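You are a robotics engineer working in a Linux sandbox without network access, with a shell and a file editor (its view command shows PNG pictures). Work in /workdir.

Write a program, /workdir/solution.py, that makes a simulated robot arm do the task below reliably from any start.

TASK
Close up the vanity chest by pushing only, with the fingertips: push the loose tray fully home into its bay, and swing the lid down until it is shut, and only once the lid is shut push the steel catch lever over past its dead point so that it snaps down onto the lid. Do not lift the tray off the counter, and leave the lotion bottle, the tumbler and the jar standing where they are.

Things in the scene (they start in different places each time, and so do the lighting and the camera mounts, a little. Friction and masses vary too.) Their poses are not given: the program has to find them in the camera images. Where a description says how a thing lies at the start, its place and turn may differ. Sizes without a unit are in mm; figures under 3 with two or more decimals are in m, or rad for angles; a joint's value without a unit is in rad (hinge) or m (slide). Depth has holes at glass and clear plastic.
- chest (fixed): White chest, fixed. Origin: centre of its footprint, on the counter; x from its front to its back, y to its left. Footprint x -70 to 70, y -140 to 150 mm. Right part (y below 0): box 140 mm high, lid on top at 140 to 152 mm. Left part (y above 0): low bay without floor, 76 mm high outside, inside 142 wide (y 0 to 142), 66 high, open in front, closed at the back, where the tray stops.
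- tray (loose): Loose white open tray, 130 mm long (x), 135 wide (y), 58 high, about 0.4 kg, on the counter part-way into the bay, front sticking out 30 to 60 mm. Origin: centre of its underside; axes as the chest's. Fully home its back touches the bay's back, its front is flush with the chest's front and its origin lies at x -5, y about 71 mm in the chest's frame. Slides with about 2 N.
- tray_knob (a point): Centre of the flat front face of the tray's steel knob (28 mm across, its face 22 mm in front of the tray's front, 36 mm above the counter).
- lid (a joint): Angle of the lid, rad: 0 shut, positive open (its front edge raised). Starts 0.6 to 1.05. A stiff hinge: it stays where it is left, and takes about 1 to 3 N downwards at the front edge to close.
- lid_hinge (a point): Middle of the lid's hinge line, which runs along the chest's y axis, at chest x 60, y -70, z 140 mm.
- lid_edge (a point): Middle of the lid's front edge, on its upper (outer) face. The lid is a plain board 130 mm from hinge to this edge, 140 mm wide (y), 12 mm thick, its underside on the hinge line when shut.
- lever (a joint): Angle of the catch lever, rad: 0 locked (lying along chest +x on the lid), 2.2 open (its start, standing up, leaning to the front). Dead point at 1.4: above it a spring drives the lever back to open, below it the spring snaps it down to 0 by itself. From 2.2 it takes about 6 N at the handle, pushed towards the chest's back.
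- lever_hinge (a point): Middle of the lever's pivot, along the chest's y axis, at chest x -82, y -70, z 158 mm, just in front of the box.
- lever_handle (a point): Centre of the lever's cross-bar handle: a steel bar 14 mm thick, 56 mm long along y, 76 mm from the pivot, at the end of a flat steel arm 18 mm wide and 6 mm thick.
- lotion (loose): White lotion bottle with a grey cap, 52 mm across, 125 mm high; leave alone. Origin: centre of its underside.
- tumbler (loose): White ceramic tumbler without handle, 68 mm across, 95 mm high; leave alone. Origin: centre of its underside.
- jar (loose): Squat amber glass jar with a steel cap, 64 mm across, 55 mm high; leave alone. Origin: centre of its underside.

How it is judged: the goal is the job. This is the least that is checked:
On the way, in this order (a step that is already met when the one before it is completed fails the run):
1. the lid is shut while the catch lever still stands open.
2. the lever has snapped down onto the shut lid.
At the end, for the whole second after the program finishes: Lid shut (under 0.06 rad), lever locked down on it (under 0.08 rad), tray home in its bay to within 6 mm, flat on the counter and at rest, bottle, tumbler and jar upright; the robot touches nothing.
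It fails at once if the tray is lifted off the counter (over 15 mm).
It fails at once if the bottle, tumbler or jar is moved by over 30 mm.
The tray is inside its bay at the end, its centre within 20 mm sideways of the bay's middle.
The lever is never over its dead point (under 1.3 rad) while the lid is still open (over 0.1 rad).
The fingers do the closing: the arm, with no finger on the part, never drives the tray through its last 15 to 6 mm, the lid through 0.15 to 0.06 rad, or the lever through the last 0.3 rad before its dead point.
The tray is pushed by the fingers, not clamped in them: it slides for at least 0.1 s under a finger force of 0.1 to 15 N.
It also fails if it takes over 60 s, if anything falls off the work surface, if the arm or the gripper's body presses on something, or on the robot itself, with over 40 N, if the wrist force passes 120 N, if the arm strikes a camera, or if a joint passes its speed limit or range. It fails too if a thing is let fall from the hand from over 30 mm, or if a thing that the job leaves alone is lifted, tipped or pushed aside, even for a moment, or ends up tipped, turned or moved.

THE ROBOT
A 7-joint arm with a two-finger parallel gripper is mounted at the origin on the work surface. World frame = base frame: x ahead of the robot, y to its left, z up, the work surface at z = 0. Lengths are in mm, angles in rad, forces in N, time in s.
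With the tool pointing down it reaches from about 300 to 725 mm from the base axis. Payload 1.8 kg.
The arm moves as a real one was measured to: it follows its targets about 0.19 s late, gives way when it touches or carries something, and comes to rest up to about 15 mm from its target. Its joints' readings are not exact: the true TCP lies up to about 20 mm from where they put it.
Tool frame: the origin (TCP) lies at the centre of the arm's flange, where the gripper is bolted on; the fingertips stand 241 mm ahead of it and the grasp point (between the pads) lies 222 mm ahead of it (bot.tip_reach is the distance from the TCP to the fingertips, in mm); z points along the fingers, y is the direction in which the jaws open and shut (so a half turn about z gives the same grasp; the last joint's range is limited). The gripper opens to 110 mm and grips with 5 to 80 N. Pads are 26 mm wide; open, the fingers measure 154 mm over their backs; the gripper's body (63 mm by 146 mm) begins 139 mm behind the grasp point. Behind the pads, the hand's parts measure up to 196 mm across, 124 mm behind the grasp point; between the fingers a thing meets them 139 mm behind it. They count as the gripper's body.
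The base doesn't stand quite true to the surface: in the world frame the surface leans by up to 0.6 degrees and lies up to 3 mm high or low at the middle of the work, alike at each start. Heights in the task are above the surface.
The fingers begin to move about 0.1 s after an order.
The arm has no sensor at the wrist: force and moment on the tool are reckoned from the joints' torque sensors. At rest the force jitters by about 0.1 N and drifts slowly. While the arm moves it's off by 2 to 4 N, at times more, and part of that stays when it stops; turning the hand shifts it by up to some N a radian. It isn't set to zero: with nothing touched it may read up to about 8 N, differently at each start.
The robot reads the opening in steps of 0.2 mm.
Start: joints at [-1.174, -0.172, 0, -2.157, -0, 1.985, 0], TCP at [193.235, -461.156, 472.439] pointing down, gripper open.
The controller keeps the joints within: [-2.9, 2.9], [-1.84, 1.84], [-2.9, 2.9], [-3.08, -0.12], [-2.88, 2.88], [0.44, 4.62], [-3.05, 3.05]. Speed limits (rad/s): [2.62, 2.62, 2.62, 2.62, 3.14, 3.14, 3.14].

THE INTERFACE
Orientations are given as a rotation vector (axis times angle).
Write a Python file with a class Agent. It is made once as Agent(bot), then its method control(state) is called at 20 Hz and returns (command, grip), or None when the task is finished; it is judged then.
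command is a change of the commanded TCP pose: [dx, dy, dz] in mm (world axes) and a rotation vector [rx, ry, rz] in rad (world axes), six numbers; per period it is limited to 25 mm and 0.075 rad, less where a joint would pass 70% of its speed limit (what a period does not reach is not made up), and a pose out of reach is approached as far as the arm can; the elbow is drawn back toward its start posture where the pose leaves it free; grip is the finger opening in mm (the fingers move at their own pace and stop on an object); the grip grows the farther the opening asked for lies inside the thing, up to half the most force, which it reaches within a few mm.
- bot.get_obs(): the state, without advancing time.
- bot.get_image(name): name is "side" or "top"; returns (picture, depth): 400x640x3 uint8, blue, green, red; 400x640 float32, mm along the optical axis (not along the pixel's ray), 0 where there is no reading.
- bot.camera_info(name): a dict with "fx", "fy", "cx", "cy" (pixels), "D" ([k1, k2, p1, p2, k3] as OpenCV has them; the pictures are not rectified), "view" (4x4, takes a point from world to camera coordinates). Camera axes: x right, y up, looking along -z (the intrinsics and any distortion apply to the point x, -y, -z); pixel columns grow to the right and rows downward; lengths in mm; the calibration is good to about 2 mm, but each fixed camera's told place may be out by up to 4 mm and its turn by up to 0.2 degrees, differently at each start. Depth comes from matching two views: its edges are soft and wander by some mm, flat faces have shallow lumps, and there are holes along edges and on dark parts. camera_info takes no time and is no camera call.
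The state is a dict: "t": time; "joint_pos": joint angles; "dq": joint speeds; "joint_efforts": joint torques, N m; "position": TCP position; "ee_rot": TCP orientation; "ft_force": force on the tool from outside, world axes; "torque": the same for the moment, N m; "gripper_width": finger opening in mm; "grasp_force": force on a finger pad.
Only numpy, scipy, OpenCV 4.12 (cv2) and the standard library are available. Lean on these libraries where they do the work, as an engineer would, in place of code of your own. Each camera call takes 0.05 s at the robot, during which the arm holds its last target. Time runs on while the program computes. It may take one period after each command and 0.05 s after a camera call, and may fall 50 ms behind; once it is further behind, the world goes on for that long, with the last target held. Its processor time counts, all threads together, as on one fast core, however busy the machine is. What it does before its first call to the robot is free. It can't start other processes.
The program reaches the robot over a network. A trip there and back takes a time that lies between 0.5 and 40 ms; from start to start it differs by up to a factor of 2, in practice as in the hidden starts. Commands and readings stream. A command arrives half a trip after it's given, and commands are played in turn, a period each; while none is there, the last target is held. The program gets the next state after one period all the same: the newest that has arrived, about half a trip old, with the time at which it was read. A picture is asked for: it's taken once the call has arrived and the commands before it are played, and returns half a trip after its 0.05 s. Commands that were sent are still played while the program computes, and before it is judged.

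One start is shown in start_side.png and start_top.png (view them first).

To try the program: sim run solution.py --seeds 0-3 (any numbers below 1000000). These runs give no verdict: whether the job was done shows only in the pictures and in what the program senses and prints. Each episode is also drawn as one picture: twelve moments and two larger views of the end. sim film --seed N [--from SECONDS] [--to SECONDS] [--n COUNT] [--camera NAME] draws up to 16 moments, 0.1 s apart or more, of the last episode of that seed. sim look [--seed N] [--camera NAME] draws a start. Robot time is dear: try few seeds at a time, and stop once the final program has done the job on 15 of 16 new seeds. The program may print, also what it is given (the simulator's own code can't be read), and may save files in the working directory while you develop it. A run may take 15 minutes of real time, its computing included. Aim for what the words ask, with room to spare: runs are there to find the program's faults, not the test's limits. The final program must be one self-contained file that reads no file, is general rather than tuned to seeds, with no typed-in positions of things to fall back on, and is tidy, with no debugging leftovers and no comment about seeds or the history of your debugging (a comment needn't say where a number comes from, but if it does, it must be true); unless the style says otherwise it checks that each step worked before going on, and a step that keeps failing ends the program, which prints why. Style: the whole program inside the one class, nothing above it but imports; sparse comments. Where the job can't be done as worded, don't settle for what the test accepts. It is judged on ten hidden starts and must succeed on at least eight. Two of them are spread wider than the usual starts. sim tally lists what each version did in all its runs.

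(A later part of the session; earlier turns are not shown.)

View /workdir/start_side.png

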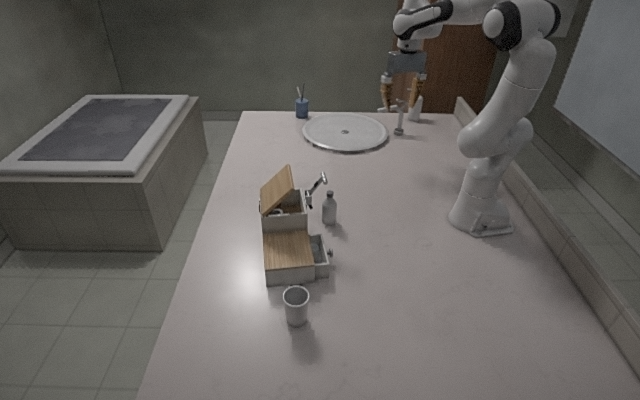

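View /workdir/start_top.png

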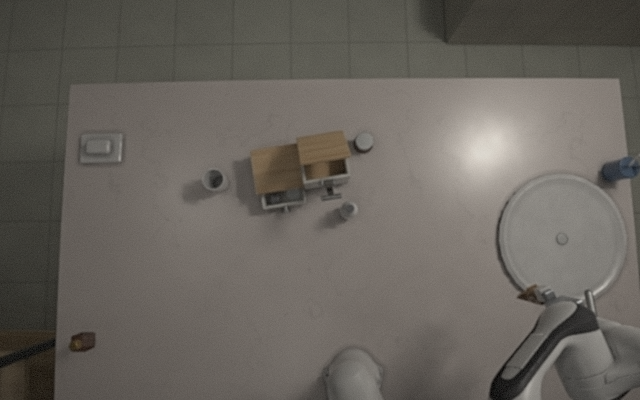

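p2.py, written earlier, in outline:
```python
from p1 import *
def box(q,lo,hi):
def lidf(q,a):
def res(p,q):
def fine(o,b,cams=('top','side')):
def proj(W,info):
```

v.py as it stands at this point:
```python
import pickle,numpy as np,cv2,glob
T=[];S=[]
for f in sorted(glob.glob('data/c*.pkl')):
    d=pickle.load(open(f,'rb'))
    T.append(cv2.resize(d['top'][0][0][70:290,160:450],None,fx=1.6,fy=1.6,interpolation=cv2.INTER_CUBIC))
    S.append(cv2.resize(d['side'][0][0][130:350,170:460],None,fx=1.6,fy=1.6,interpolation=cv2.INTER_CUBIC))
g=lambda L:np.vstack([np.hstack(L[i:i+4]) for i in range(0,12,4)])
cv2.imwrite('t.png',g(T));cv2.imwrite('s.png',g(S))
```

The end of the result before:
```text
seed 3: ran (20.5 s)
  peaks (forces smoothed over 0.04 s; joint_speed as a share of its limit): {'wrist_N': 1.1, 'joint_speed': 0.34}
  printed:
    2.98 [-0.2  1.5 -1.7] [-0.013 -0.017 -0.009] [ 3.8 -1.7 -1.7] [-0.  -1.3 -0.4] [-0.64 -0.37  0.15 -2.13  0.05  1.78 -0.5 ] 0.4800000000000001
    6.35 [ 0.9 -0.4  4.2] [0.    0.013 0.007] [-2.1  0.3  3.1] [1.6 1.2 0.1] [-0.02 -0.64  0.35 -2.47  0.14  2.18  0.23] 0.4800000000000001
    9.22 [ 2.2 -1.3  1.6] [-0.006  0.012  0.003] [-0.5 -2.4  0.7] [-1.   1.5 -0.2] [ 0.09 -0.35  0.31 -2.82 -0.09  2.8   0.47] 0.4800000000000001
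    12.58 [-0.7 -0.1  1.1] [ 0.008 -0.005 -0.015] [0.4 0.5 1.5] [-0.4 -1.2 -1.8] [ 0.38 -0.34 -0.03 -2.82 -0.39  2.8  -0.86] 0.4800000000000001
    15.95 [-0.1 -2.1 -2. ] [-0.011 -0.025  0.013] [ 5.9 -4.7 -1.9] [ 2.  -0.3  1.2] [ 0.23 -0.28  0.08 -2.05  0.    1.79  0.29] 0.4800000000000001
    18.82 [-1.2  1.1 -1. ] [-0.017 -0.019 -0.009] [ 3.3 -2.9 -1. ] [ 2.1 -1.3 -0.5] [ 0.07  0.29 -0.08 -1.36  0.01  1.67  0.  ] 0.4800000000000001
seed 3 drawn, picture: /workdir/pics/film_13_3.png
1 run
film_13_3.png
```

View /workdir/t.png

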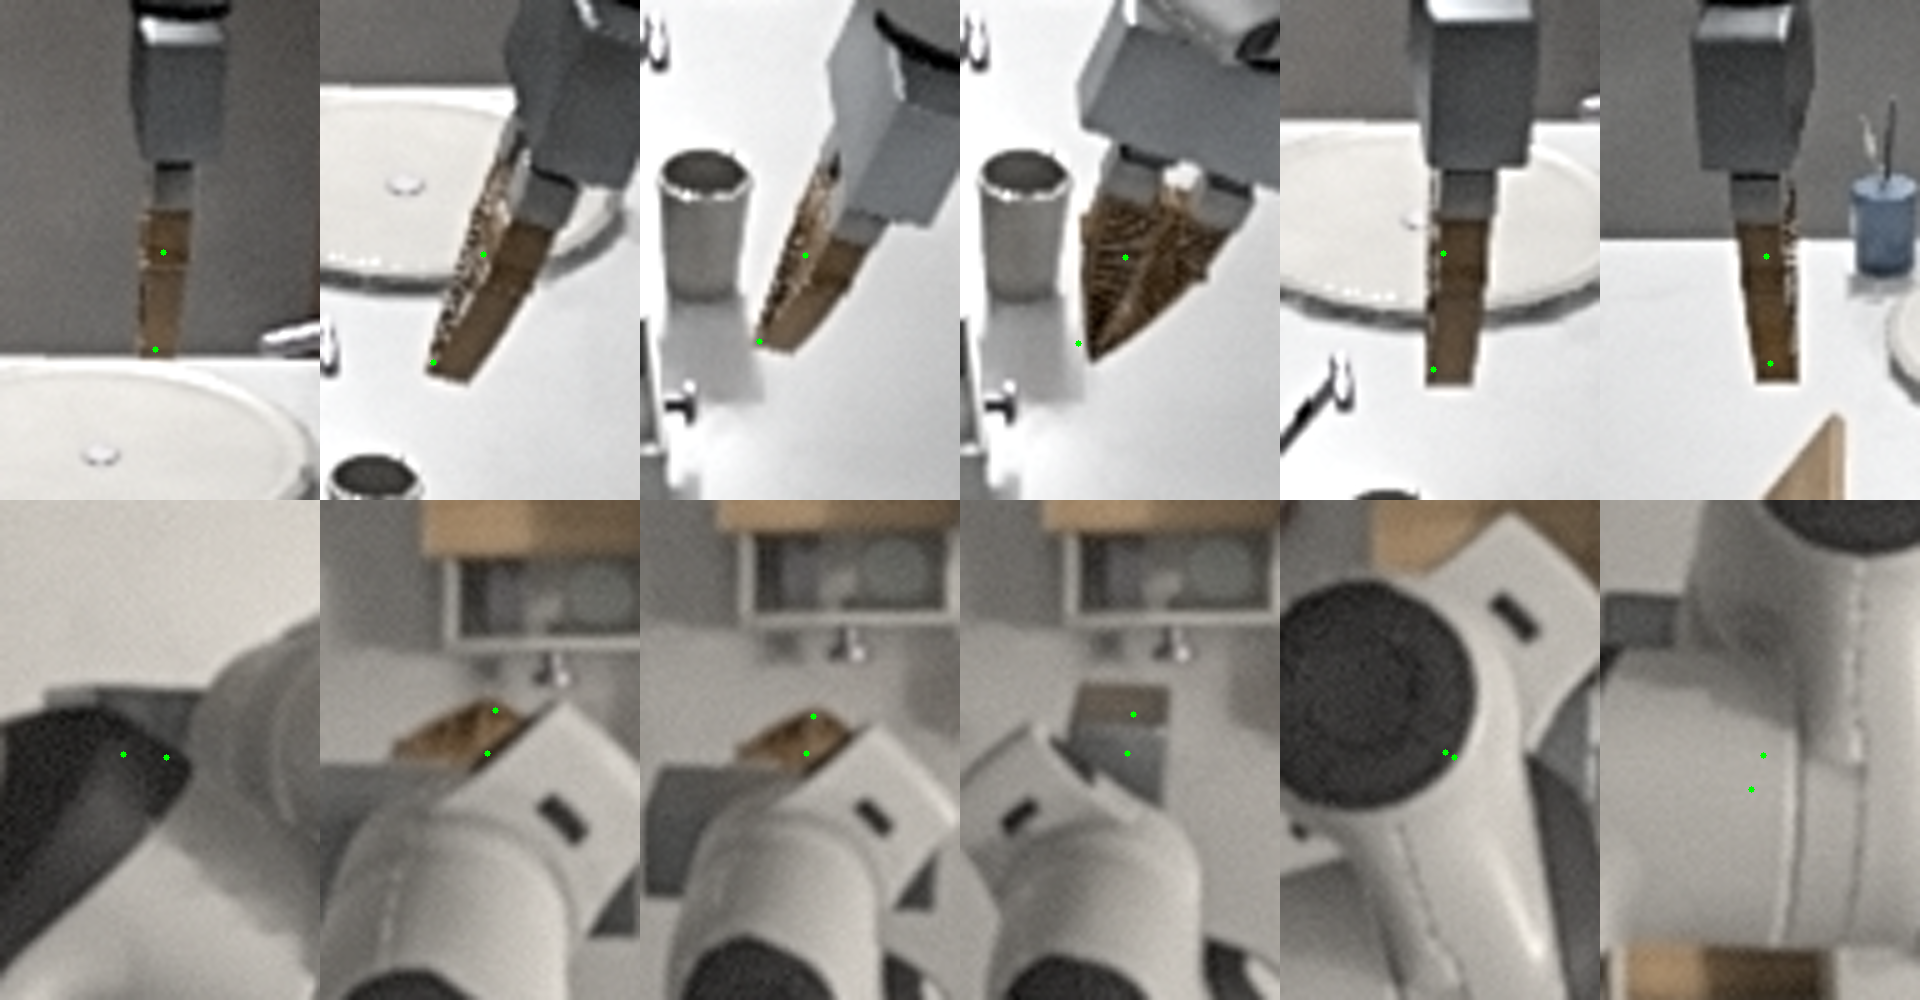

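```bash
cd /workdir; cat > v4.py <<'E'
from p2 import *
from scipy.spatial.transform import Rotation as R
log,shots=pickle.load(open('d2/e0.pkl','rb'))
ims=[]
for d in [shots[i] for i in (0,2,3,4,5)]:
    s=d['state'];r=R.from_rotvec(s['ee_rot']);tip=s['position']+r.apply([0,0,241])
    o=get(d);P,ok,c,eye=o['side'];print(c)
    q=r.inv().apply(P[ok]-tip);col=d['side'][0][0][ok];m=(abs(q[:,0])<60)&(abs(q[:,1])<110)&(q[:,2]<40)&(q[:,2]>-260)
    im=np.full((900,380,3),255,np.uint8)
    for v in range(-100,101,20): cv2.line(im,(int(190+v*1.5),0),(int(190+v*1.5),900),(220,220,220) if v else (0,200,0))
    for v in range(-260,41,20):
        for b in (390,840): cv2.line(im,(0,int(b+v*1.5)),(380,int(b+v*1.5)),(220,220,220) if v else (0,200,0))
    for a,cc in zip(q[m],col[m]):
        cc=(0,0,255) if int(cc[2])>1.4*int(cc[0]) else (60,60,60)
        cv2.circle(im,(int(190+a[0]*1.5),int(390+a[2]*1.5)),1,cc,-1);cv2.circle(im,(int(190+a[1]*1.5),int(840+a[2]*1.5)),1,cc,-1)
    ims.append(im)
cv2.imwrite('t.png',np.hstack(ims))
for s,p,r in log[::5]:
    print(round(s['t'],2),(s['position']+R.from_rotvec(s['ee_rot']).apply([0,0,241])-p-R.from_rotvec(r).apply([0,0,241])).round(1),s['ft_force'].round(1))
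E
python3 v4.py
```

View /workdir/t.png

```text
[0.00606755 0.00617031 3.44559189]
[0.00583986 0.00536736 3.42935326]
[0.00530632 0.00593307 3.53956623]
[0.00631106 0.00801552 3.01573024]
[0.006284   0.00841481 2.906407  ]
0.0 [ 0. -0.  0.] [2.1 1.  2.2]
0.23 [-7.5 -9.8 -3.3] [0.8 1.6 2.4]
0.48 [-18.4 -33.5 -11.2] [ 1.2 -1.8  0.8]
0.73 [-24.7 -52.  -15.1] [ 1.6 -1.7 -2.2]
0.98 [-28.5 -58.  -15.4] [ 1.2 -0.1  0.1]
1.23 [-27.2 -55.2 -14.1] [1.  0.7 1.7]
1.48 [-23.5 -44.9 -14.9] [ 1.6  0.  -1.6]
1.73 [-15.5 -30.6 -11.8] [ 1.5 -1.7  1.6]
1.98 [ -4.7 -13.7  -4.2] [ 1.7 -0.  -0.9]
2.23 [ 2.2 -4.2 -0.7] [-1.8  1.6 -0.1]
2.48 [ 2.6 -3.9 -1.8] [-1.1 -1.  -1.1]
2.73 [ 3.2 -3.  -1.9] [-1.6 -0.6 -1. ]
2.98 [ 3.8 -1.7 -1.7] [-0.  -1.3 -0.4]
3.6 [  2.7 -13.4  -0.9] [-0.4 -1.4 -0.3]
3.85 [  1.8 -41.1   1.4] [-2.  -0.4 -0.5]
4.1 [ -1.3 -58.7   4.1] [ 0.2 -1.9  1.7]
4.35 [ -0.8 -63.7   6.5] [-0.4 -1.1  0.5]
4.6 [ -1.4 -60.4   6.6] [1.  0.6 1.6]
4.85 [ -2.1 -49.9   5.4] [-0.1 -0.3 -0.7]
5.1 [ -1.9 -33.4   3.7] [ 0.2 -0.8  0.1]
5.35 [ -1.6 -10.6   2.7] [-0.  -0.4 -1. ]
5.6 [-2.3  2.1  2.7] [ 1.5  0.2 -0.6]
5.85 [-2.2  0.5  3.3] [ 2.  -0.1  0.1]
6.1 [-2.   0.1  3.2] [ 1.6  1.1 -0.6]
6.35 [-2.1  0.3  3.1] [1.6 1.2 0.1]
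6.97 [-1.3  0.6 15.7] [-0.1  1.7  1.6]
7.22 [ 1.5  0.7 38.8] [1.7 1.  0.6]
7.47 [ 3.6  0.8 50.2] [ 0.7 -0.3  0.2]
7.72 [ 3.8 -0.5 49.1] [0.6 0.6 0.6]
7.97 [ 2.4 -2.6 36.5] [ 0.8  0.1 -0.6]
8.22 [-1.2  0.3 14.1] [-0.1  0.6 -1.3]
8.47 [-2.5  1.7  0.3] [-0.6 -0.1 -0.3]
8.72 [-2.2  1.5 -0.1] [-0.5  1.3 -0.6]
8.97 [-1.2 -0.8  0.2] [ 0.2  2.1 -0.7]
9.22 [-0.5 -2.4  0.7] [-1.   1.5 -0.2]
9.83 [-0.3 -2.   1.2] [-1.   1.5 -0.4]
10.08 [-0.1 -1.1  2. ] [-0.5  1.3 -1.4]
10.33 [ 0.3 -1.3  2.3] [-1.9 -0.4 -0.3]
10.58 [ 0.6 -1.6  2.3] [-0.7  1.9 -1. ]
10.83 [ 0.7 -1.4  2.2] [-2.8  0.5  0.6]
11.08 [ 0.8 -1.   2. ] [-0.  -0.3 -0.9]
11.33 [ 0.7 -0.4  1.8] [-0.7 -0.7 -1.5]
11.58 [0.6 0.1 1.6] [-1.6 -1.7 -0.3]
11.83 [0.5 0.4 1.5] [-1.9 -2.5 -1.2]
12.08 [0.5 0.4 1.5] [-1.  -1.9 -1.4]
12.33 [0.5 0.4 1.5] [-0.7 -1.9 -1.5]
12.58 [0.4 0.5 1.5] [-0.4 -1.2 -1.8]
13.2 [-0.3  1.5 -6.8] [-1.7 -1.7 -1.2]
13.45 [  0.6   0.9 -26.2] [-2.4 -2.  -1.4]
13.7 [  1.8   0.4 -39.6] [-0.1 -1.7 -1.5]
13.95 [  1.8  -0.6 -42.5] [-0.8 -0.8 -1.2]
14.2 [  0.6  -2.8 -39.3] [ 0.7  0.2 -1.3]
14.45 [ -1.4  -5.3 -29.8] [-1.6  0.9 -1.4]
14.7 [ -0.1  -5.6 -19.8] [-1.1  1.3  0.2]
14.95 [ 2.6 -4.3 -7.5] [-0.4  1.  -0.9]
15.2 [ 5.2 -3.5 -0.9] [ 0.2 -0.5  0.9]
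15.45 [ 5.7 -4.  -2. ] [ 0.4 -0.9  0.1]
15.7 [ 6.  -4.9 -2. ] [1.7 0.1 0.3]
15.95 [ 5.9 -4.7 -1.9] [ 2.  -0.3  1.2]
16.57 [-7.3  5.5 -1.8] [ 0.5 -0.3 -0.1]
16.82 [-32.9  24.7  -0.5] [-1.6  1.8 -1.2]
17.07 [-48.9  37.5   0.5] [-0.3  0.6  0.1]
17.32 [-48.8  35.5   0.2] [-1.6  0.6  0.4]
17.57 [-37.1  22.5  -0.6] [-0.1  0.8  0.3]
17.82 [-14.7   4.1  -2. ] [1.5 0.2 0.1]
18.07 [ 1.3 -5.2 -3.3] [-0.4 -1.4 -0.8]
18.32 [ 3.2 -3.9 -1.7] [ 1.9 -1.6  1. ]
18.57 [ 3.3 -3.1 -0.9] [ 2.  -2.5 -0.2]
18.82 [ 3.3 -2.9 -1. ] [ 2.1 -1.3 -0.5]
```

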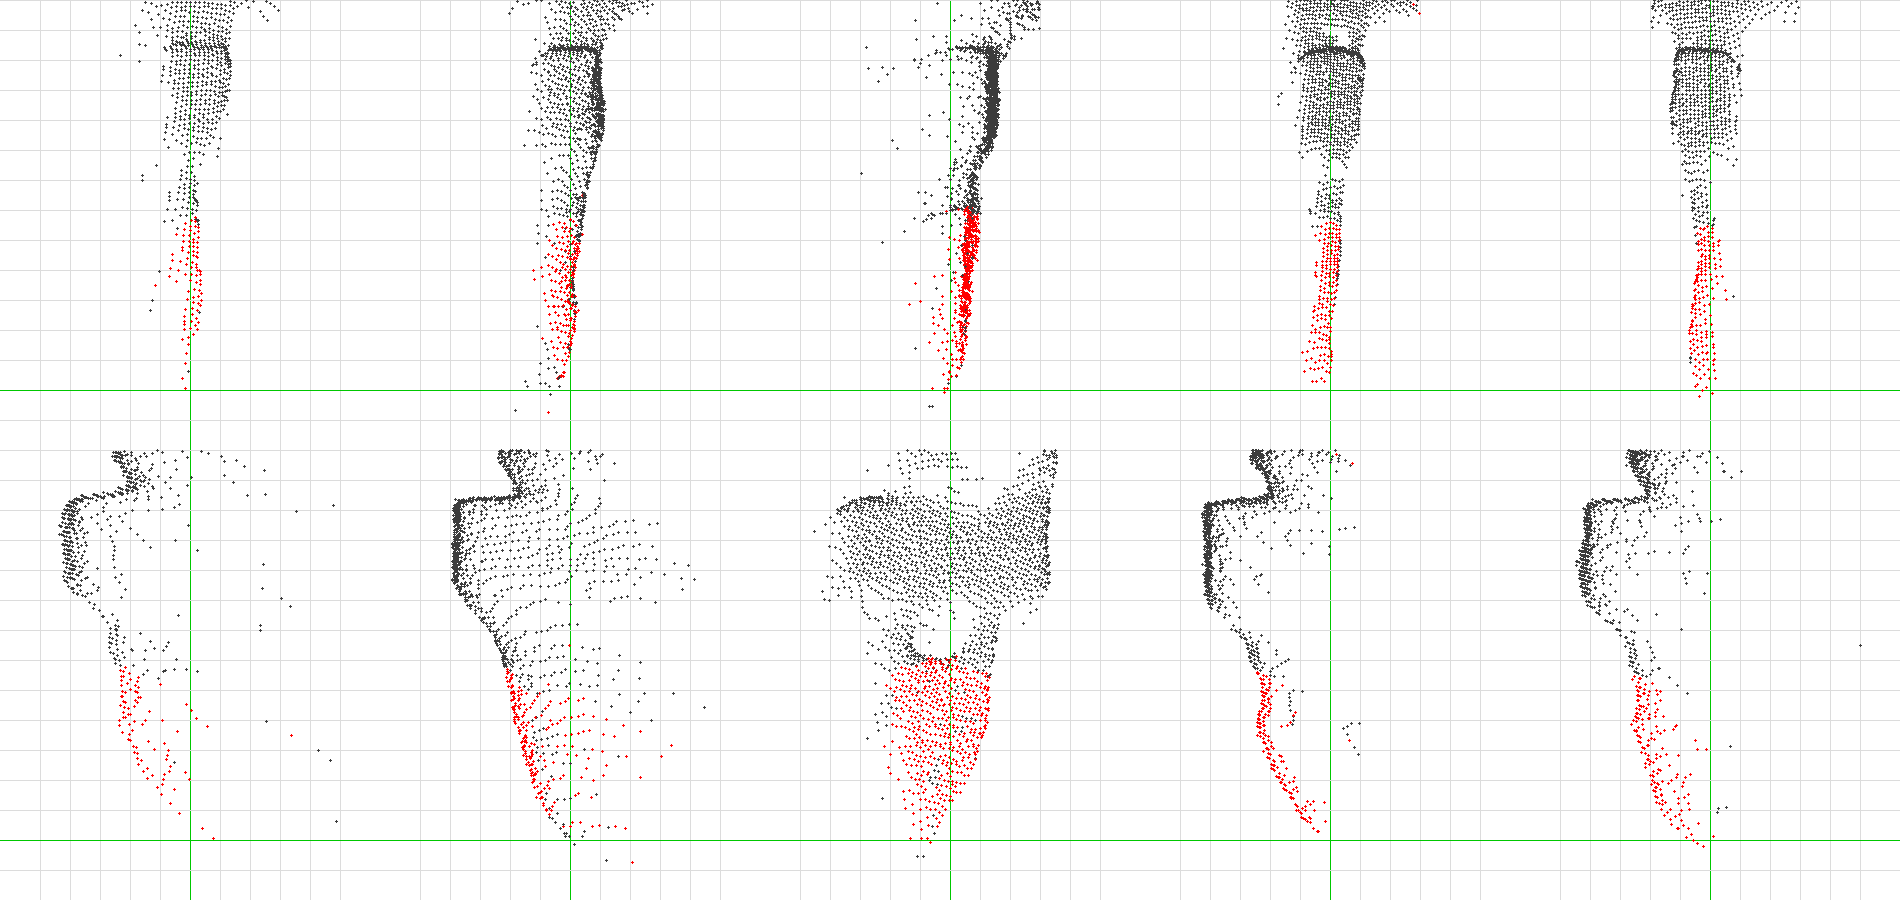

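```bash
cd /workdir; cat > solution.py <<'E'
import itertools
from types import SimpleNamespace

import cv2
import numpy as np
from scipy.optimize import least_squares
from scipy.spatial.transform import Rotation


class Agent:
    """Pushes the tray home, the lid shut and the lever over, with closed fingertips.

    Lengths are in mm and, unless a name says otherwise, in the chest's frame.
    """

    PERIOD = 0.05
    TRIES = 3
    DEADLINE = 50.0

    LID_HINGE = np.array([60.0, -70.0, 140.0])
    LID_THICKNESS = 12.0
    LEVER_HINGE = np.array([-82.0, -70.0, 158.0])
    LEVER_LENGTH = 76.0
    LEVER_OPEN = 2.2
    HANDLE_RADIUS = 7.0
    BAY_MIDDLE = 71.0
    KNOB_HOME = -92.0
    ROOF = np.array([[-70, 0, 76], [70, 0, 76], [70, 150, 76], [-70, 150, 76]], float)

    # The closed fingers' coloured wedge, in tool axes from the fingertips.
    PAD_HALF = 13.0
    WEDGE = np.array([[13 * a, half * b, -back] for a in (-1, 1) for b in (-1, 1)
                      for half, back in ((2, 0), (31, 75), (36, 120))], float)
    BODY_HALF = 73.0

    # From WATCH, leaning by LEAN, the hand hides the chest from neither camera.
    WATCH = np.array([-230.0, -70.0, 300.0])
    LEAN = 0.2

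    def __init__(self, bot):
        self.bot = bot
        self.top, self.side = self._camera("top"), self._camera("side")
        self.state = None
        self.steps = self._run()

    def control(self, state):
        self.state = state
        return next(self.steps, None)

    # ---- The job

    def _run(self):
        try:
            self._survey()
            self._take_over()
            yield from self._until_done("tray", self._push_tray)
            yield from self._until_done("lid", self._push_lid)
            yield from self._until_done("lever", self._push_lever)
            print("The chest is closed up.")
        except RuntimeError as reason:
            print(f"Stopped: {reason}.")

    def _until_done(self, name, attempt):
        for _ in range(self.TRIES):
            if self.state["t"] > self.DEADLINE:
                raise RuntimeError(f"no time is left for the {name}")
            done, finding = yield from attempt()
            print(f"{name} {'done' if done else 'not done'}: {finding}")
            if done:
                return
        raise RuntimeError(f"the {name} did not close in {self.TRIES} tries")

    def _push_tray(self):
        start = np.array([-195.0, self.BAY_MIDDLE, 20.0])
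        home = np.array([self.KNOB_HOME - self.PAD_HALF, *start[1:]])
        above = np.array([*start[:2], 200.0])
        if len(self._points_in((-215, 40, 20), (-170, 100, 190))) > 60:
            raise RuntimeError("something stands in front of the tray")

        yield from self._move(above + (-20, 0, 80), lean=0.0)
        yield from self._move(above)
        yield from self._find_fingertips()
        yield from self._move(start, speed=130)
        yield from self._trim(start)
        near = home - (12, 0, 0)
        path = self._line(start, near, 45) + self._line(near, home + (35, 0, 0), 18)
        stopped = yield from self._press(path, 10)
        short = home[0] - self._tip()[0]
        yield from self._move(self._tip() - (25, 0, 0), speed=80, limit=np.inf)
        yield from self._move(above)
        yield from self._watch()

        out = self._tray_out()
        return (stopped and abs(short) < 12 and out < 6,
                f"hard stop {stopped}, {short:.1f} mm before its expected place; seen {out:.1f} mm out")

    def _push_lid(self):
        yield from self._find_fingertips()
        angles = np.linspace(max(self._lid_angle(), 0.1) + 0.05, 0.1, 45)
        arc = [self._tip_on_lid(angle) for angle in angles]
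        shut = self._tip_on_lid(0.0)
        above = np.array([*arc[0][:2], self.WATCH[2]])

        yield from self._move(above)
        yield from self._move(arc[0] + (0, 0, 20), speed=130)
        path = (self._line(arc[0] + (0, 0, 20), arc[0], 45) + arc
                + self._line(arc[-1], shut - (0, 0, 35), 18))
        stopped = yield from self._press(path, 11)
        short = self._tip()[2] - shut[2]
        yield from self._move([*self._tip()[:2], self.WATCH[2]], limit=np.inf)
        yield from self._watch()

        angle = self._lid_angle()
        return (stopped and abs(short) < 15 and angle < 0.06,
                f"hard stop {stopped}, {short:.1f} mm before its expected place; seen at {angle:.3f} rad")

    def _push_lever(self):
        yield from self._find_fingertips()
        # Following the handle's arc keeps the fingers from rubbing along it.
        arc = [self._tip_on_handle(angle) for angle in np.linspace(self.LEVER_OPEN, 1.05, 40)]
        start = arc[0] - (25, 0, 0)

        yield from self._move(start, speed=130)
        yield from self._trim(start)
        blocked = yield from self._press(self._line(start, arc[0], 40) + arc, 25)
        yield from self._move(self._tip() + (-25, 0, 70), limit=np.inf)
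        yield from self._watch()

        up, down = self._lever_points()
        return (down > 20 and up < 10,
                f"blocked {blocked}; {up} points seen above the lid's level, {down} on the lid")

    def _watch(self):
        yield from self._move(self.WATCH, lean=self.LEAN)
        yield from self._hold(0.3)
        self._look(self.top, self.side)

    def _tip_on_lid(self, angle, radius=103.0):
        """Where the fingertips are when their near corner rests on the lid."""
        along = np.array([-np.cos(angle), 0, np.sin(angle)])
        normal = np.array([np.sin(angle), 0, np.cos(angle)])
        contact = self.LID_HINGE + radius * along + self.LID_THICKNESS * normal
        return contact + self._attitude(self.LEAN).apply([self.PAD_HALF, 0, 0])

    def _handle(self, angle):
        return self.LEVER_HINGE + self.LEVER_LENGTH * np.array([np.cos(angle), 0, np.sin(angle)])

    def _tip_on_handle(self, angle, overlap=17.0):
        """Where the fingertips are when their far side touches the handle."""
        offset = [-self.PAD_HALF - self.HANDLE_RADIUS, 0, overlap]
        return self._handle(angle) + self._attitude(self.LEAN).apply(offset)

    # ---- Motion

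    def _take_over(self):
        self.chest_in_world = np.linalg.inv(self.side.world_pose) @ self.side.pose
        self.chest_turn = Rotation.from_matrix(self.chest_in_world[:3, :3])
        self.reading_error = np.zeros(3)  # true tip minus the joints' reading
        self.lead = np.zeros(3)           # commanded tip minus true tip, in free air
        self.aim, self.aim_turn = self._tip(), self._turn()

    @staticmethod
    def _attitude(lean):
        """Fingers down, jaws along y, the tips ahead of the wrist by the angle lean."""
        return Rotation.from_euler("xy", [np.pi, -lean])

    def _turn(self):
        return self.chest_turn.inv() * Rotation.from_rotvec(self.state["ee_rot"])

    def _tip(self):
        flange = self._into(self.chest_in_world, self.state["position"])
        return flange + self._turn().apply([0, 0, self.bot.tip_reach]) + self.reading_error

    def _command(self, aim, turn):
        reach = [0, 0, self.bot.tip_reach]
        shift = aim - turn.apply(reach) - self.aim + self.aim_turn.apply(reach)
        spin = (turn * self.aim_turn.inv()).as_rotvec()
        self.aim, self.aim_turn = aim, turn
        return self.chest_turn.apply([shift, spin]).ravel(), 0.0

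    def _hold(self, seconds):
        for _ in range(round(seconds / self.PERIOD)):
            yield self._command(self.aim, self.aim_turn)

    def _line(self, start, end, speed):
        count = max(1, round(np.linalg.norm(end - start) / speed / self.PERIOD))
        return list(np.linspace(start, end, count + 1)[1:])

    def _follow(self, path, turns, limit):
        """Plays one point a period; returns True if a force over limit cut that short."""
        rest, over = self.state["ft_force"].copy(), 0
        for point, turn in zip(path, turns):
            yield self._command(point + self.lead, turn)
            over = over + 1 if np.linalg.norm(self.state["ft_force"] - rest) > limit else 0
            if over == 2:
                return True
        return False

    def _move(self, target, speed=220.0, lean=None, limit=18.0):
        start, start_turn = self.aim - self.lead, self.aim_turn
        way = target - start
        spin = np.zeros(3) if lean is None else (self._attitude(lean) * start_turn.inv()).as_rotvec()
        seconds = 0.25 + max(np.linalg.norm(way) / speed, np.linalg.norm(spin) / 0.7)
        shares = (1 - np.cos(np.linspace(0, np.pi, int(seconds / self.PERIOD) + 1)[1:])) / 2
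        turns = [Rotation.from_rotvec(share * spin) * start_turn for share in shares]
        if (yield from self._follow(start + np.outer(shares, way), turns, limit)):
            yield from self._move(self._tip() - 25 * way / np.linalg.norm(way), speed=80, limit=np.inf)
            raise RuntimeError("the hand met something on its way")

    def _trim(self, target):
        """Takes out the distance at which the arm comes to rest from its target."""
        for _ in range(3):
            yield from self._hold(0.4)
            error = target - self._tip()
            if np.linalg.norm(error) < 3:
                return
            self.lead += 0.8 * error
            yield from self._move(target, speed=80)
        yield from self._hold(0.3)

    def _press(self, path, limit):
        """Pushes along path; returns True if it met a resistance over limit."""
        stopped = yield from self._follow(path + path[-1:] * 6, itertools.repeat(self.aim_turn), limit)
        yield from self._hold(0.2)
        return stopped

    # ---- Cameras

    def _camera(self, name):
        """pose takes points to OpenCV's camera axes: from the world at first, later from the chest."""
        info = self.bot.camera_info(name)
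        matrix = np.array([[info["fx"], 0, info["cx"]], [0, info["fy"], info["cy"]], [0, 0, 1]])
        distortion = np.array(info["D"], float)
        pixels = np.dstack(np.meshgrid(np.arange(640.0), np.arange(400.0)))
        rays = cv2.undistortPoints(pixels.reshape(-1, 1, 2), matrix, distortion).reshape(400, 640, 2)
        pose = np.diag([1.0, -1, -1, 1]) @ np.array(info["view"])
        return SimpleNamespace(name=name, matrix=matrix, distortion=distortion, world_pose=pose,
                               pose=pose, rays=np.dstack([rays, np.ones((400, 640))]), scale=1.0)

    def _look(self, *cameras):
        for camera in cameras:
            pictures, depths = map(np.array, zip(*(self.bot.get_image(camera.name) for _ in range(2))))
            blue, green, red = cv2.split(pictures.mean(0, dtype=np.float32))
            camera.warmth = (red - blue) / (red + green + blue + 20)
            seen = (depths > 0).all(0)
            camera.cloud = camera.rays[seen] * depths.mean(0)[seen, None]

    @staticmethod
    def _frame(shift, rotvec=(0, 0, 0)):
        frame = np.eye(4)
        frame[:3, :3], frame[:3, 3] = Rotation.from_rotvec(rotvec).as_matrix(), shift
        return frame

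    @staticmethod
    def _into(frame, points):
        return (points - frame[:3, 3]) @ frame[:3, :3]

    @staticmethod
    def _inside(points, low, high):
        return ((points > low) & (points < high)).all(1)

    def _points_in(self, low, high, *cameras):
        points = np.vstack([self._into(camera.pose, camera.cloud * camera.scale)
                            for camera in cameras or (self.top, self.side)])
        return points[self._inside(points, low, high)]

    @staticmethod
    def _project(camera, points):
        seen = points @ camera.pose[:3, :3].T + camera.pose[:3, 3]
        return cv2.projectPoints(seen, np.zeros(3), np.zeros(3), camera.matrix, camera.distortion)[0][:, 0]

    def _match_outline(self, camera, corners, reach, normal, along_normal):
        """The shift that lays a convex, orange-brown body onto its picture, or None.

        One picture gives two dimensions; the shift along normal supplies the third.
        """
        zoom, band = 3, 7
        outline = self._project(camera, corners)
        low = np.floor(outline.min(0)) - 4
        size = (np.ceil(outline.max(0)) + 4 - low).astype(int) * zoom
        shape = np.zeros(size[::-1], np.uint8)
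        hull = cv2.convexHull(np.round((outline - low) * zoom * 16).astype(np.int32))
        cv2.fillConvexPoly(shape, hull, 1, shift=4)
        disc = cv2.getStructuringElement(cv2.MORPH_ELLIPSE, (2 * band + 1,) * 2)
        inner, outer = shape - cv2.erode(shape, disc), cv2.dilate(shape, disc) - shape
        template = np.float32(inner / inner.sum() - outer / outer.sum())

        warp = np.c_[zoom * np.eye(2), zoom * (reach - low)]
        patch = cv2.warpAffine(camera.warmth, warp, tuple(map(int, size + 2 * zoom * reach)),
                               borderMode=cv2.BORDER_REPLICATE)
        _, contrast, _, best = cv2.minMaxLoc(cv2.matchTemplate(patch, template, cv2.TM_CCORR))
        pixels = np.array(best) / zoom - reach
        if contrast < 0.02 or np.abs(pixels).max() >= reach:
            return None
        probes = self._project(camera, corners.mean(0) + np.vstack([np.zeros(3), np.eye(3)]))
        return np.linalg.solve(np.vstack([(probes[1:] - probes[0]).T, normal]), [*pixels, along_normal])

    # ---- Finding the chest and the hand

    def _survey(self):
        self._look(self.top, self.side)
        for camera in (self.top, self.side):
            self._level(camera)
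        for find in (self._search_chest, self._fit_chest):
            x, y, yaw = find()
            for camera in (self.top, self.side):
                camera.pose = camera.pose @ self._frame((x, y, 0), (0, 0, yaw))
        # Each camera is tied to the bay's wooden roof, which cancels its mounting error.
        for camera in (self.top, self.side):
            shift = self._match_outline(camera, self.ROOF, 6, (0, 0, 1), 0.0)
            if shift is not None:
                camera.pose = camera.pose @ self._frame(shift)

    def _level(self, camera):
        """Scales the depth and tilts the frame so that the counter is the plane z = 0."""
        points = self._points_in((250, -380, -30), (800, 380, 30), camera)[::5]
        middle = np.append(points[:, :2].mean(0), 0)
        terms = np.c_[points[:, :2] - middle[:2], np.ones(len(points))]
        slope_x, slope_y, height = least_squares(lambda plane: terms @ plane - points[:, 2], np.zeros(3),
                                                 loss="cauchy", f_scale=4, x_scale="jac").x
        eye_height = self._into(camera.pose, np.zeros(3))[2]
        camera.scale = eye_height / (eye_height - height)
        camera.pose = camera.pose @ self._frame(middle, (slope_y, -slope_x, 0)) @ self._frame(-middle)

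    def _search_chest(self):
        """Matches the chest's two-step outline to a height map of the arm's reach."""
        cell, half = 5.0, 34
        low, high = np.array([200, -600, -30]), np.array([950, 600, 300])
        points = self._points_in(low, high, self.top)
        heights = np.zeros(((high - low)[:2] / cell).astype(int), np.float32)
        np.maximum.at(heights, tuple(((points - low)[:, :2] / cell).astype(int).T), points[:, 2].clip(0, 140))
        across, along = np.mgrid[-half:half + 1, -half:half + 1] * cell
        matches = []
        for yaw in np.arange(-1.2, 1.21, 0.05):
            x = across * np.cos(yaw) + along * np.sin(yaw)
            y = along * np.cos(yaw) - across * np.sin(yaw)
            template = np.float32((np.abs(x) < 70) * (y > -140) * (y < 150) * np.where(y > 0, 76, 130))
            _, score, _, (column, row) = cv2.minMaxLoc(cv2.matchTemplate(heights, template, cv2.TM_CCOEFF_NORMED))
            matches.append((score, *(low[:2] + (np.array([row, column]) + half + 0.5) * cell), yaw))
        score, *place = max(matches)
        if score < 0.6:
            raise RuntimeError("the chest was not found")
        return place

    def _fit_chest(self):
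        """Fits the bay, the box and the lid to both cameras' points."""
        points = self._points_in((-88, -158, 15), (88, 168, 290))[::2]
        tray = self._inside(points, (-99, -5, 0), (-55, 170, 68))
        contents = self._inside(points, (-55, -150, 0), (55, -12, 150))
        lever = self._inside(points, (-99, -100, 0), (-55, -40, 290))
        points = points[~(tray | contents | lever)]

        def distance(local, low, high):
            gaps = np.maximum(np.subtract(low, local), local - high)
            return np.linalg.norm(gaps.clip(0), axis=1) + np.minimum(gaps.max(1), 0)

        def misfit(guess):
            x, y, yaw, angle = guess
            local = self._into(self._frame((x, y, 0), (0, 0, yaw)), points)
            on_lid = self._into(self._frame(self.LID_HINGE, (0, angle, 0)), local)
            return np.min([distance(local, (-70, -10, -50), (70, 150, 76)),
                           distance(local, (-70, -140, -50), (70, 0, 140)),
                           distance(on_lid, (-130, -70, 0), (0, 70, self.LID_THICKNESS))], axis=0)

        fit = least_squares(misfit, [0, 0, 0, self._lid_angle()], loss="cauchy", f_scale=3,
                            x_scale=[1, 1, 0.01, 0.01], ftol=1e-4)
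        if np.mean(np.abs(fit.fun) < 6) < 0.6:
            raise RuntimeError("what was found does not fit the chest's shape")
        return fit.x[:3]

    def _find_fingertips(self):
        """Corrects the joints' reading by the fingers' outline and the depth of the gripper's end."""
        for _ in range(self.TRIES):
            yield from self._hold(0.4)
            self._look(self.side)
            tip, turn = self._tip(), self._turn()
            hand = turn.inv().apply(self._points_in(tip - 300, tip + 300, self.side) - tip)
            end = hand[self._inside(hand, (-25, -115, -210), (25, -45, -175))]
            if len(end) < 20:
                continue
            shift = self._match_outline(self.side, tip + turn.apply(self.WEDGE), 14,
                                        turn.apply([0, 1, 0]), np.median(end[:, 1]) + self.BODY_HALF)
            if shift is not None and np.linalg.norm(self.reading_error + shift) < 40:
                self.reading_error += shift
                self.lead = self.aim - self._tip()
                return
        raise RuntimeError("the fingertips were not found in the side picture")

    # ---- Checks

    def _tray_out(self):
        """How far the tray's front, beside the knob, stands out from the chest's."""
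        points = self._points_in((-165, 15, 28), (-50, 128, 66), self.top)
        points = points[np.abs(points[:, 1] - self.BAY_MIDDLE) > 24]
        return -70 - np.percentile(points[:, 0], 10) if len(points) > 10 else 0.0

    def _lid_angle(self):
        points = self._points_in((-55, -120, 143), (55, -20, 290)) - self.LID_HINGE
        radius = np.hypot(points[:, 0], points[:, 2])
        face = (radius > 60) & (radius < 120)
        if face.sum() < 50:
            raise RuntimeError("the lid was not seen")
        angles = np.arctan2(points[face, 2], -points[face, 0]) - np.arcsin(self.LID_THICKNESS / radius[face])
        return np.median(angles)

    def _lever_points(self):
        """Counts the points where only a raised lever can be, and where the locked handle lies."""
        up = self._points_in((-150, -105, 190), (10, -35, 250))
        locked = self._handle(0.0)
        down = self._points_in(locked - (12, 30, 1), locked + (12, 30, 20))
        return len(up), len(down)
E
cat > hook.py <<'E'


import pickle, os, time
_Base = Agent
class Agent(_Base):
    def __init__(self, bot):
        self.rec=[]; self.log=[]
        outer=self
        class B:
            tip_reach=bot.tip_reach
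            def camera_info(s,n): return bot.camera_info(n)
            def get_image(s,n):
                r=bot.get_image(n); outer.rec.append((n,outer.state,r)); return r
        super().__init__(B())
    def _find_fingertips(self):
        yield from super()._find_fingertips()
        print('  t %.1f err'%self.state['t'],self.reading_error.round(1),'lead',self.lead.round(1))
        self.sights=getattr(self,'sights',[])+[(len(self.rec)-1,self._project(self.side,self._tip()+self._turn().apply(self.WEDGE)))]
    def _press(self,path,limit):
        f0=self.state['ft_force'].copy();n=len(self.log)
        r=yield from super()._press(path,limit)
        print('  press peak %.1f'%max(np.linalg.norm(l[0]['ft_force']-f0) for l in self.log[n:]),'tip',self._tip().round(1),'aim',(self.aim-self.lead).round(1))
        self.presses=getattr(self,'presses',[])+[(n,len(self.log))]
        return r
    def control(self,s):
        r=super().control(s)
        if hasattr(self,'aim'): self.log.append((s,self._tip(),self.aim-self.lead,self.chest_turn.inv().apply(s['ft_force'])))
        if r is None:
            os.makedirs('/workdir/d3',exist_ok=True);k=len(os.listdir('/workdir/d3'))
            print('  rec',k,'chest',self.chest_in_world[:3,3].round(0),self.chest_turn.as_rotvec().round(3))
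            pickle.dump(dict(rec=self.rec,log=self.log,info={n:self.bot.camera_info(n) for n in('top','side')},sights=getattr(self,'sights',[]),presses=getattr(self,'presses',[])),open('/workdir/d3/r%02d.pkl'%k,'wb'))
        return r
E
cat > off.py <<'E'
import pickle,glob,time,numpy as np,cv2
from solution import Agent
from scipy.spatial.transform import Rotation as R
class Bot:
    tip_reach=241
    def __init__(s,d): s.d=d;s.i=0
    def camera_info(s,n): return s.d[n+'_info']
    def get_image(s,n): s.i+=1;return s.d[n][s.i%2]
def tile(a,cam,d,polys,c,z=4,w=120,h=100):
    x0,y0=np.maximum(a._project(cam,np.array([c],float))[0].astype(int)-[w//2,h//2],0)
    im=np.mean([x[0] for x in d[cam.name]],0)[y0:y0+h,x0:x0+w];im=cv2.resize(np.clip(im*1.3,0,255).astype(np.uint8),None,fx=z,fy=z,interpolation=cv2.INTER_CUBIC)
    for pl in polys: cv2.polylines(im,[cv2.convexHull(((a._project(cam,np.array(pl,float))-[x0,y0]+.5)*z-.5).round().astype(np.int32))],True,(0,255,0),1)
    return im
if __name__=='__main__':
    ims=[]
    for f in sorted(glob.glob('data/c*.pkl')):
        d=pickle.load(open(f,'rb'));a=Agent(Bot(d));mo=a._match_outline
        sh=[];a._match_outline=lambda *k:(sh.append(mo(*k)),sh[-1])[1]
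        t=time.process_time();a._survey();t=time.process_time()-t
        print(round(t,2),[None if s is None else s.round(1) for s in sh],'lid %.2f out %.1f'%(a._lid_angle(),a._tray_out()),a._lever_points(),len(a._points_in((-215, 40, 20), (-170, 100, 190))))
        h=a._handle(2.2);o=-70-a._tray_out()
        for cam in(a.top,a.side): ims.append(tile(a,cam,d,[a.ROOF,[h-[0,28,0],h+[0,28,0]],[[o,4,58],[o,138,58]]],[-30,0,100]))
    cv2.imwrite('t.png',np.vstack([np.hstack(ims[i:i+4]) for i in range(0,12,4)]))
    log,shots=pickle.load(open('d2/e0.pkl','rb'));a=Agent(Bot(shots[0]));a._survey();a.state=shots[0]['state'];a._take_over();ims=[]
    for i in (0,1,2,4,5):
        d=shots[i];a.bot.d=d;a.state=d['state'];a.reading_error[:]=0;list(a._find_fingertips());print(a.reading_error.round(1))
        ims.append(tile(a,a.side,d,[a._tip()+a._turn().apply(a.WEDGE)],a._tip()+[0,0,50],7,50,70))
    cv2.imwrite('s.png',np.hstack(ims))
E
python3 off.py
```

View /workdir/t.png

View /workdir/s.png

```text
1.93 [array([-0.5, -2.2,  0. ]), array([-6.8, 11. ,  0. ])] lid 0.76 out 32.9 (406, 0) 0
1.46 [array([-4.5, -8.5,  0. ]), array([-5.4, 10.6,  0. ])] lid 0.79 out 37.1 (323, 0) 0
1.65 [array([-4.7, -7.6,  0. ]), array([-1.7, 10.7,  0. ])] lid 0.69 out 35.1 (417, 0) 0
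1.72 [array([-0.1, -2.1,  0. ]), array([ 0.9, 11.1,  0. ])] lid 0.91 out 43.0 (245, 1) 0
1.71 [array([-5.6,  3.5,  0. ]), array([ 0.9, -5.3,  0. ])] lid 0.71 out 43.8 (503, 0) 0
1.82 [array([-5.8, -3.7,  0. ]), array([-3.3, -6.9,  0. ])] lid 0.65 out 49.6 (539, 0) 0
1.74 [array([-2.6, -6.3,  0. ]), array([-1.2, -8.8,  0. ])] lid 1.01 out 26.2 (172, 1) 0
1.73 [array([-7.3, -6.6,  0. ]), array([-3.2,  8.2,  0. ])] lid 0.70 out 40.0 (634, 0) 0
1.63 [array([-3.8,  2.5,  0. ]), array([-3.7,  9.3,  0. ])] lid 0.89 out 30.8 (406, 0) 0
1.74 [array([ 3.7, -9. ,  0. ]), array([1.9, 8.8, 0. ])] lid 0.69 out 41.1 (498, 0) 0
1.71 [array([-5.1,  3. ,  0. ]), array([2.7, 7.7, 0. ])] lid 1.02 out 50.3 (143, 0) 0
1.47 [array([-1.5, -8.7,  0. ]), array([-3.4, 10.6,  0. ])] lid 0.65 out 41.9 (509, 0) 0
[ 0.6  5.7 -2.6]
[-5.8  4.7 -3.5]
[-8.6  1.5  0.9]
[-5.5  6.9 -2.4]
[-3.   7.8 -5. ]
```

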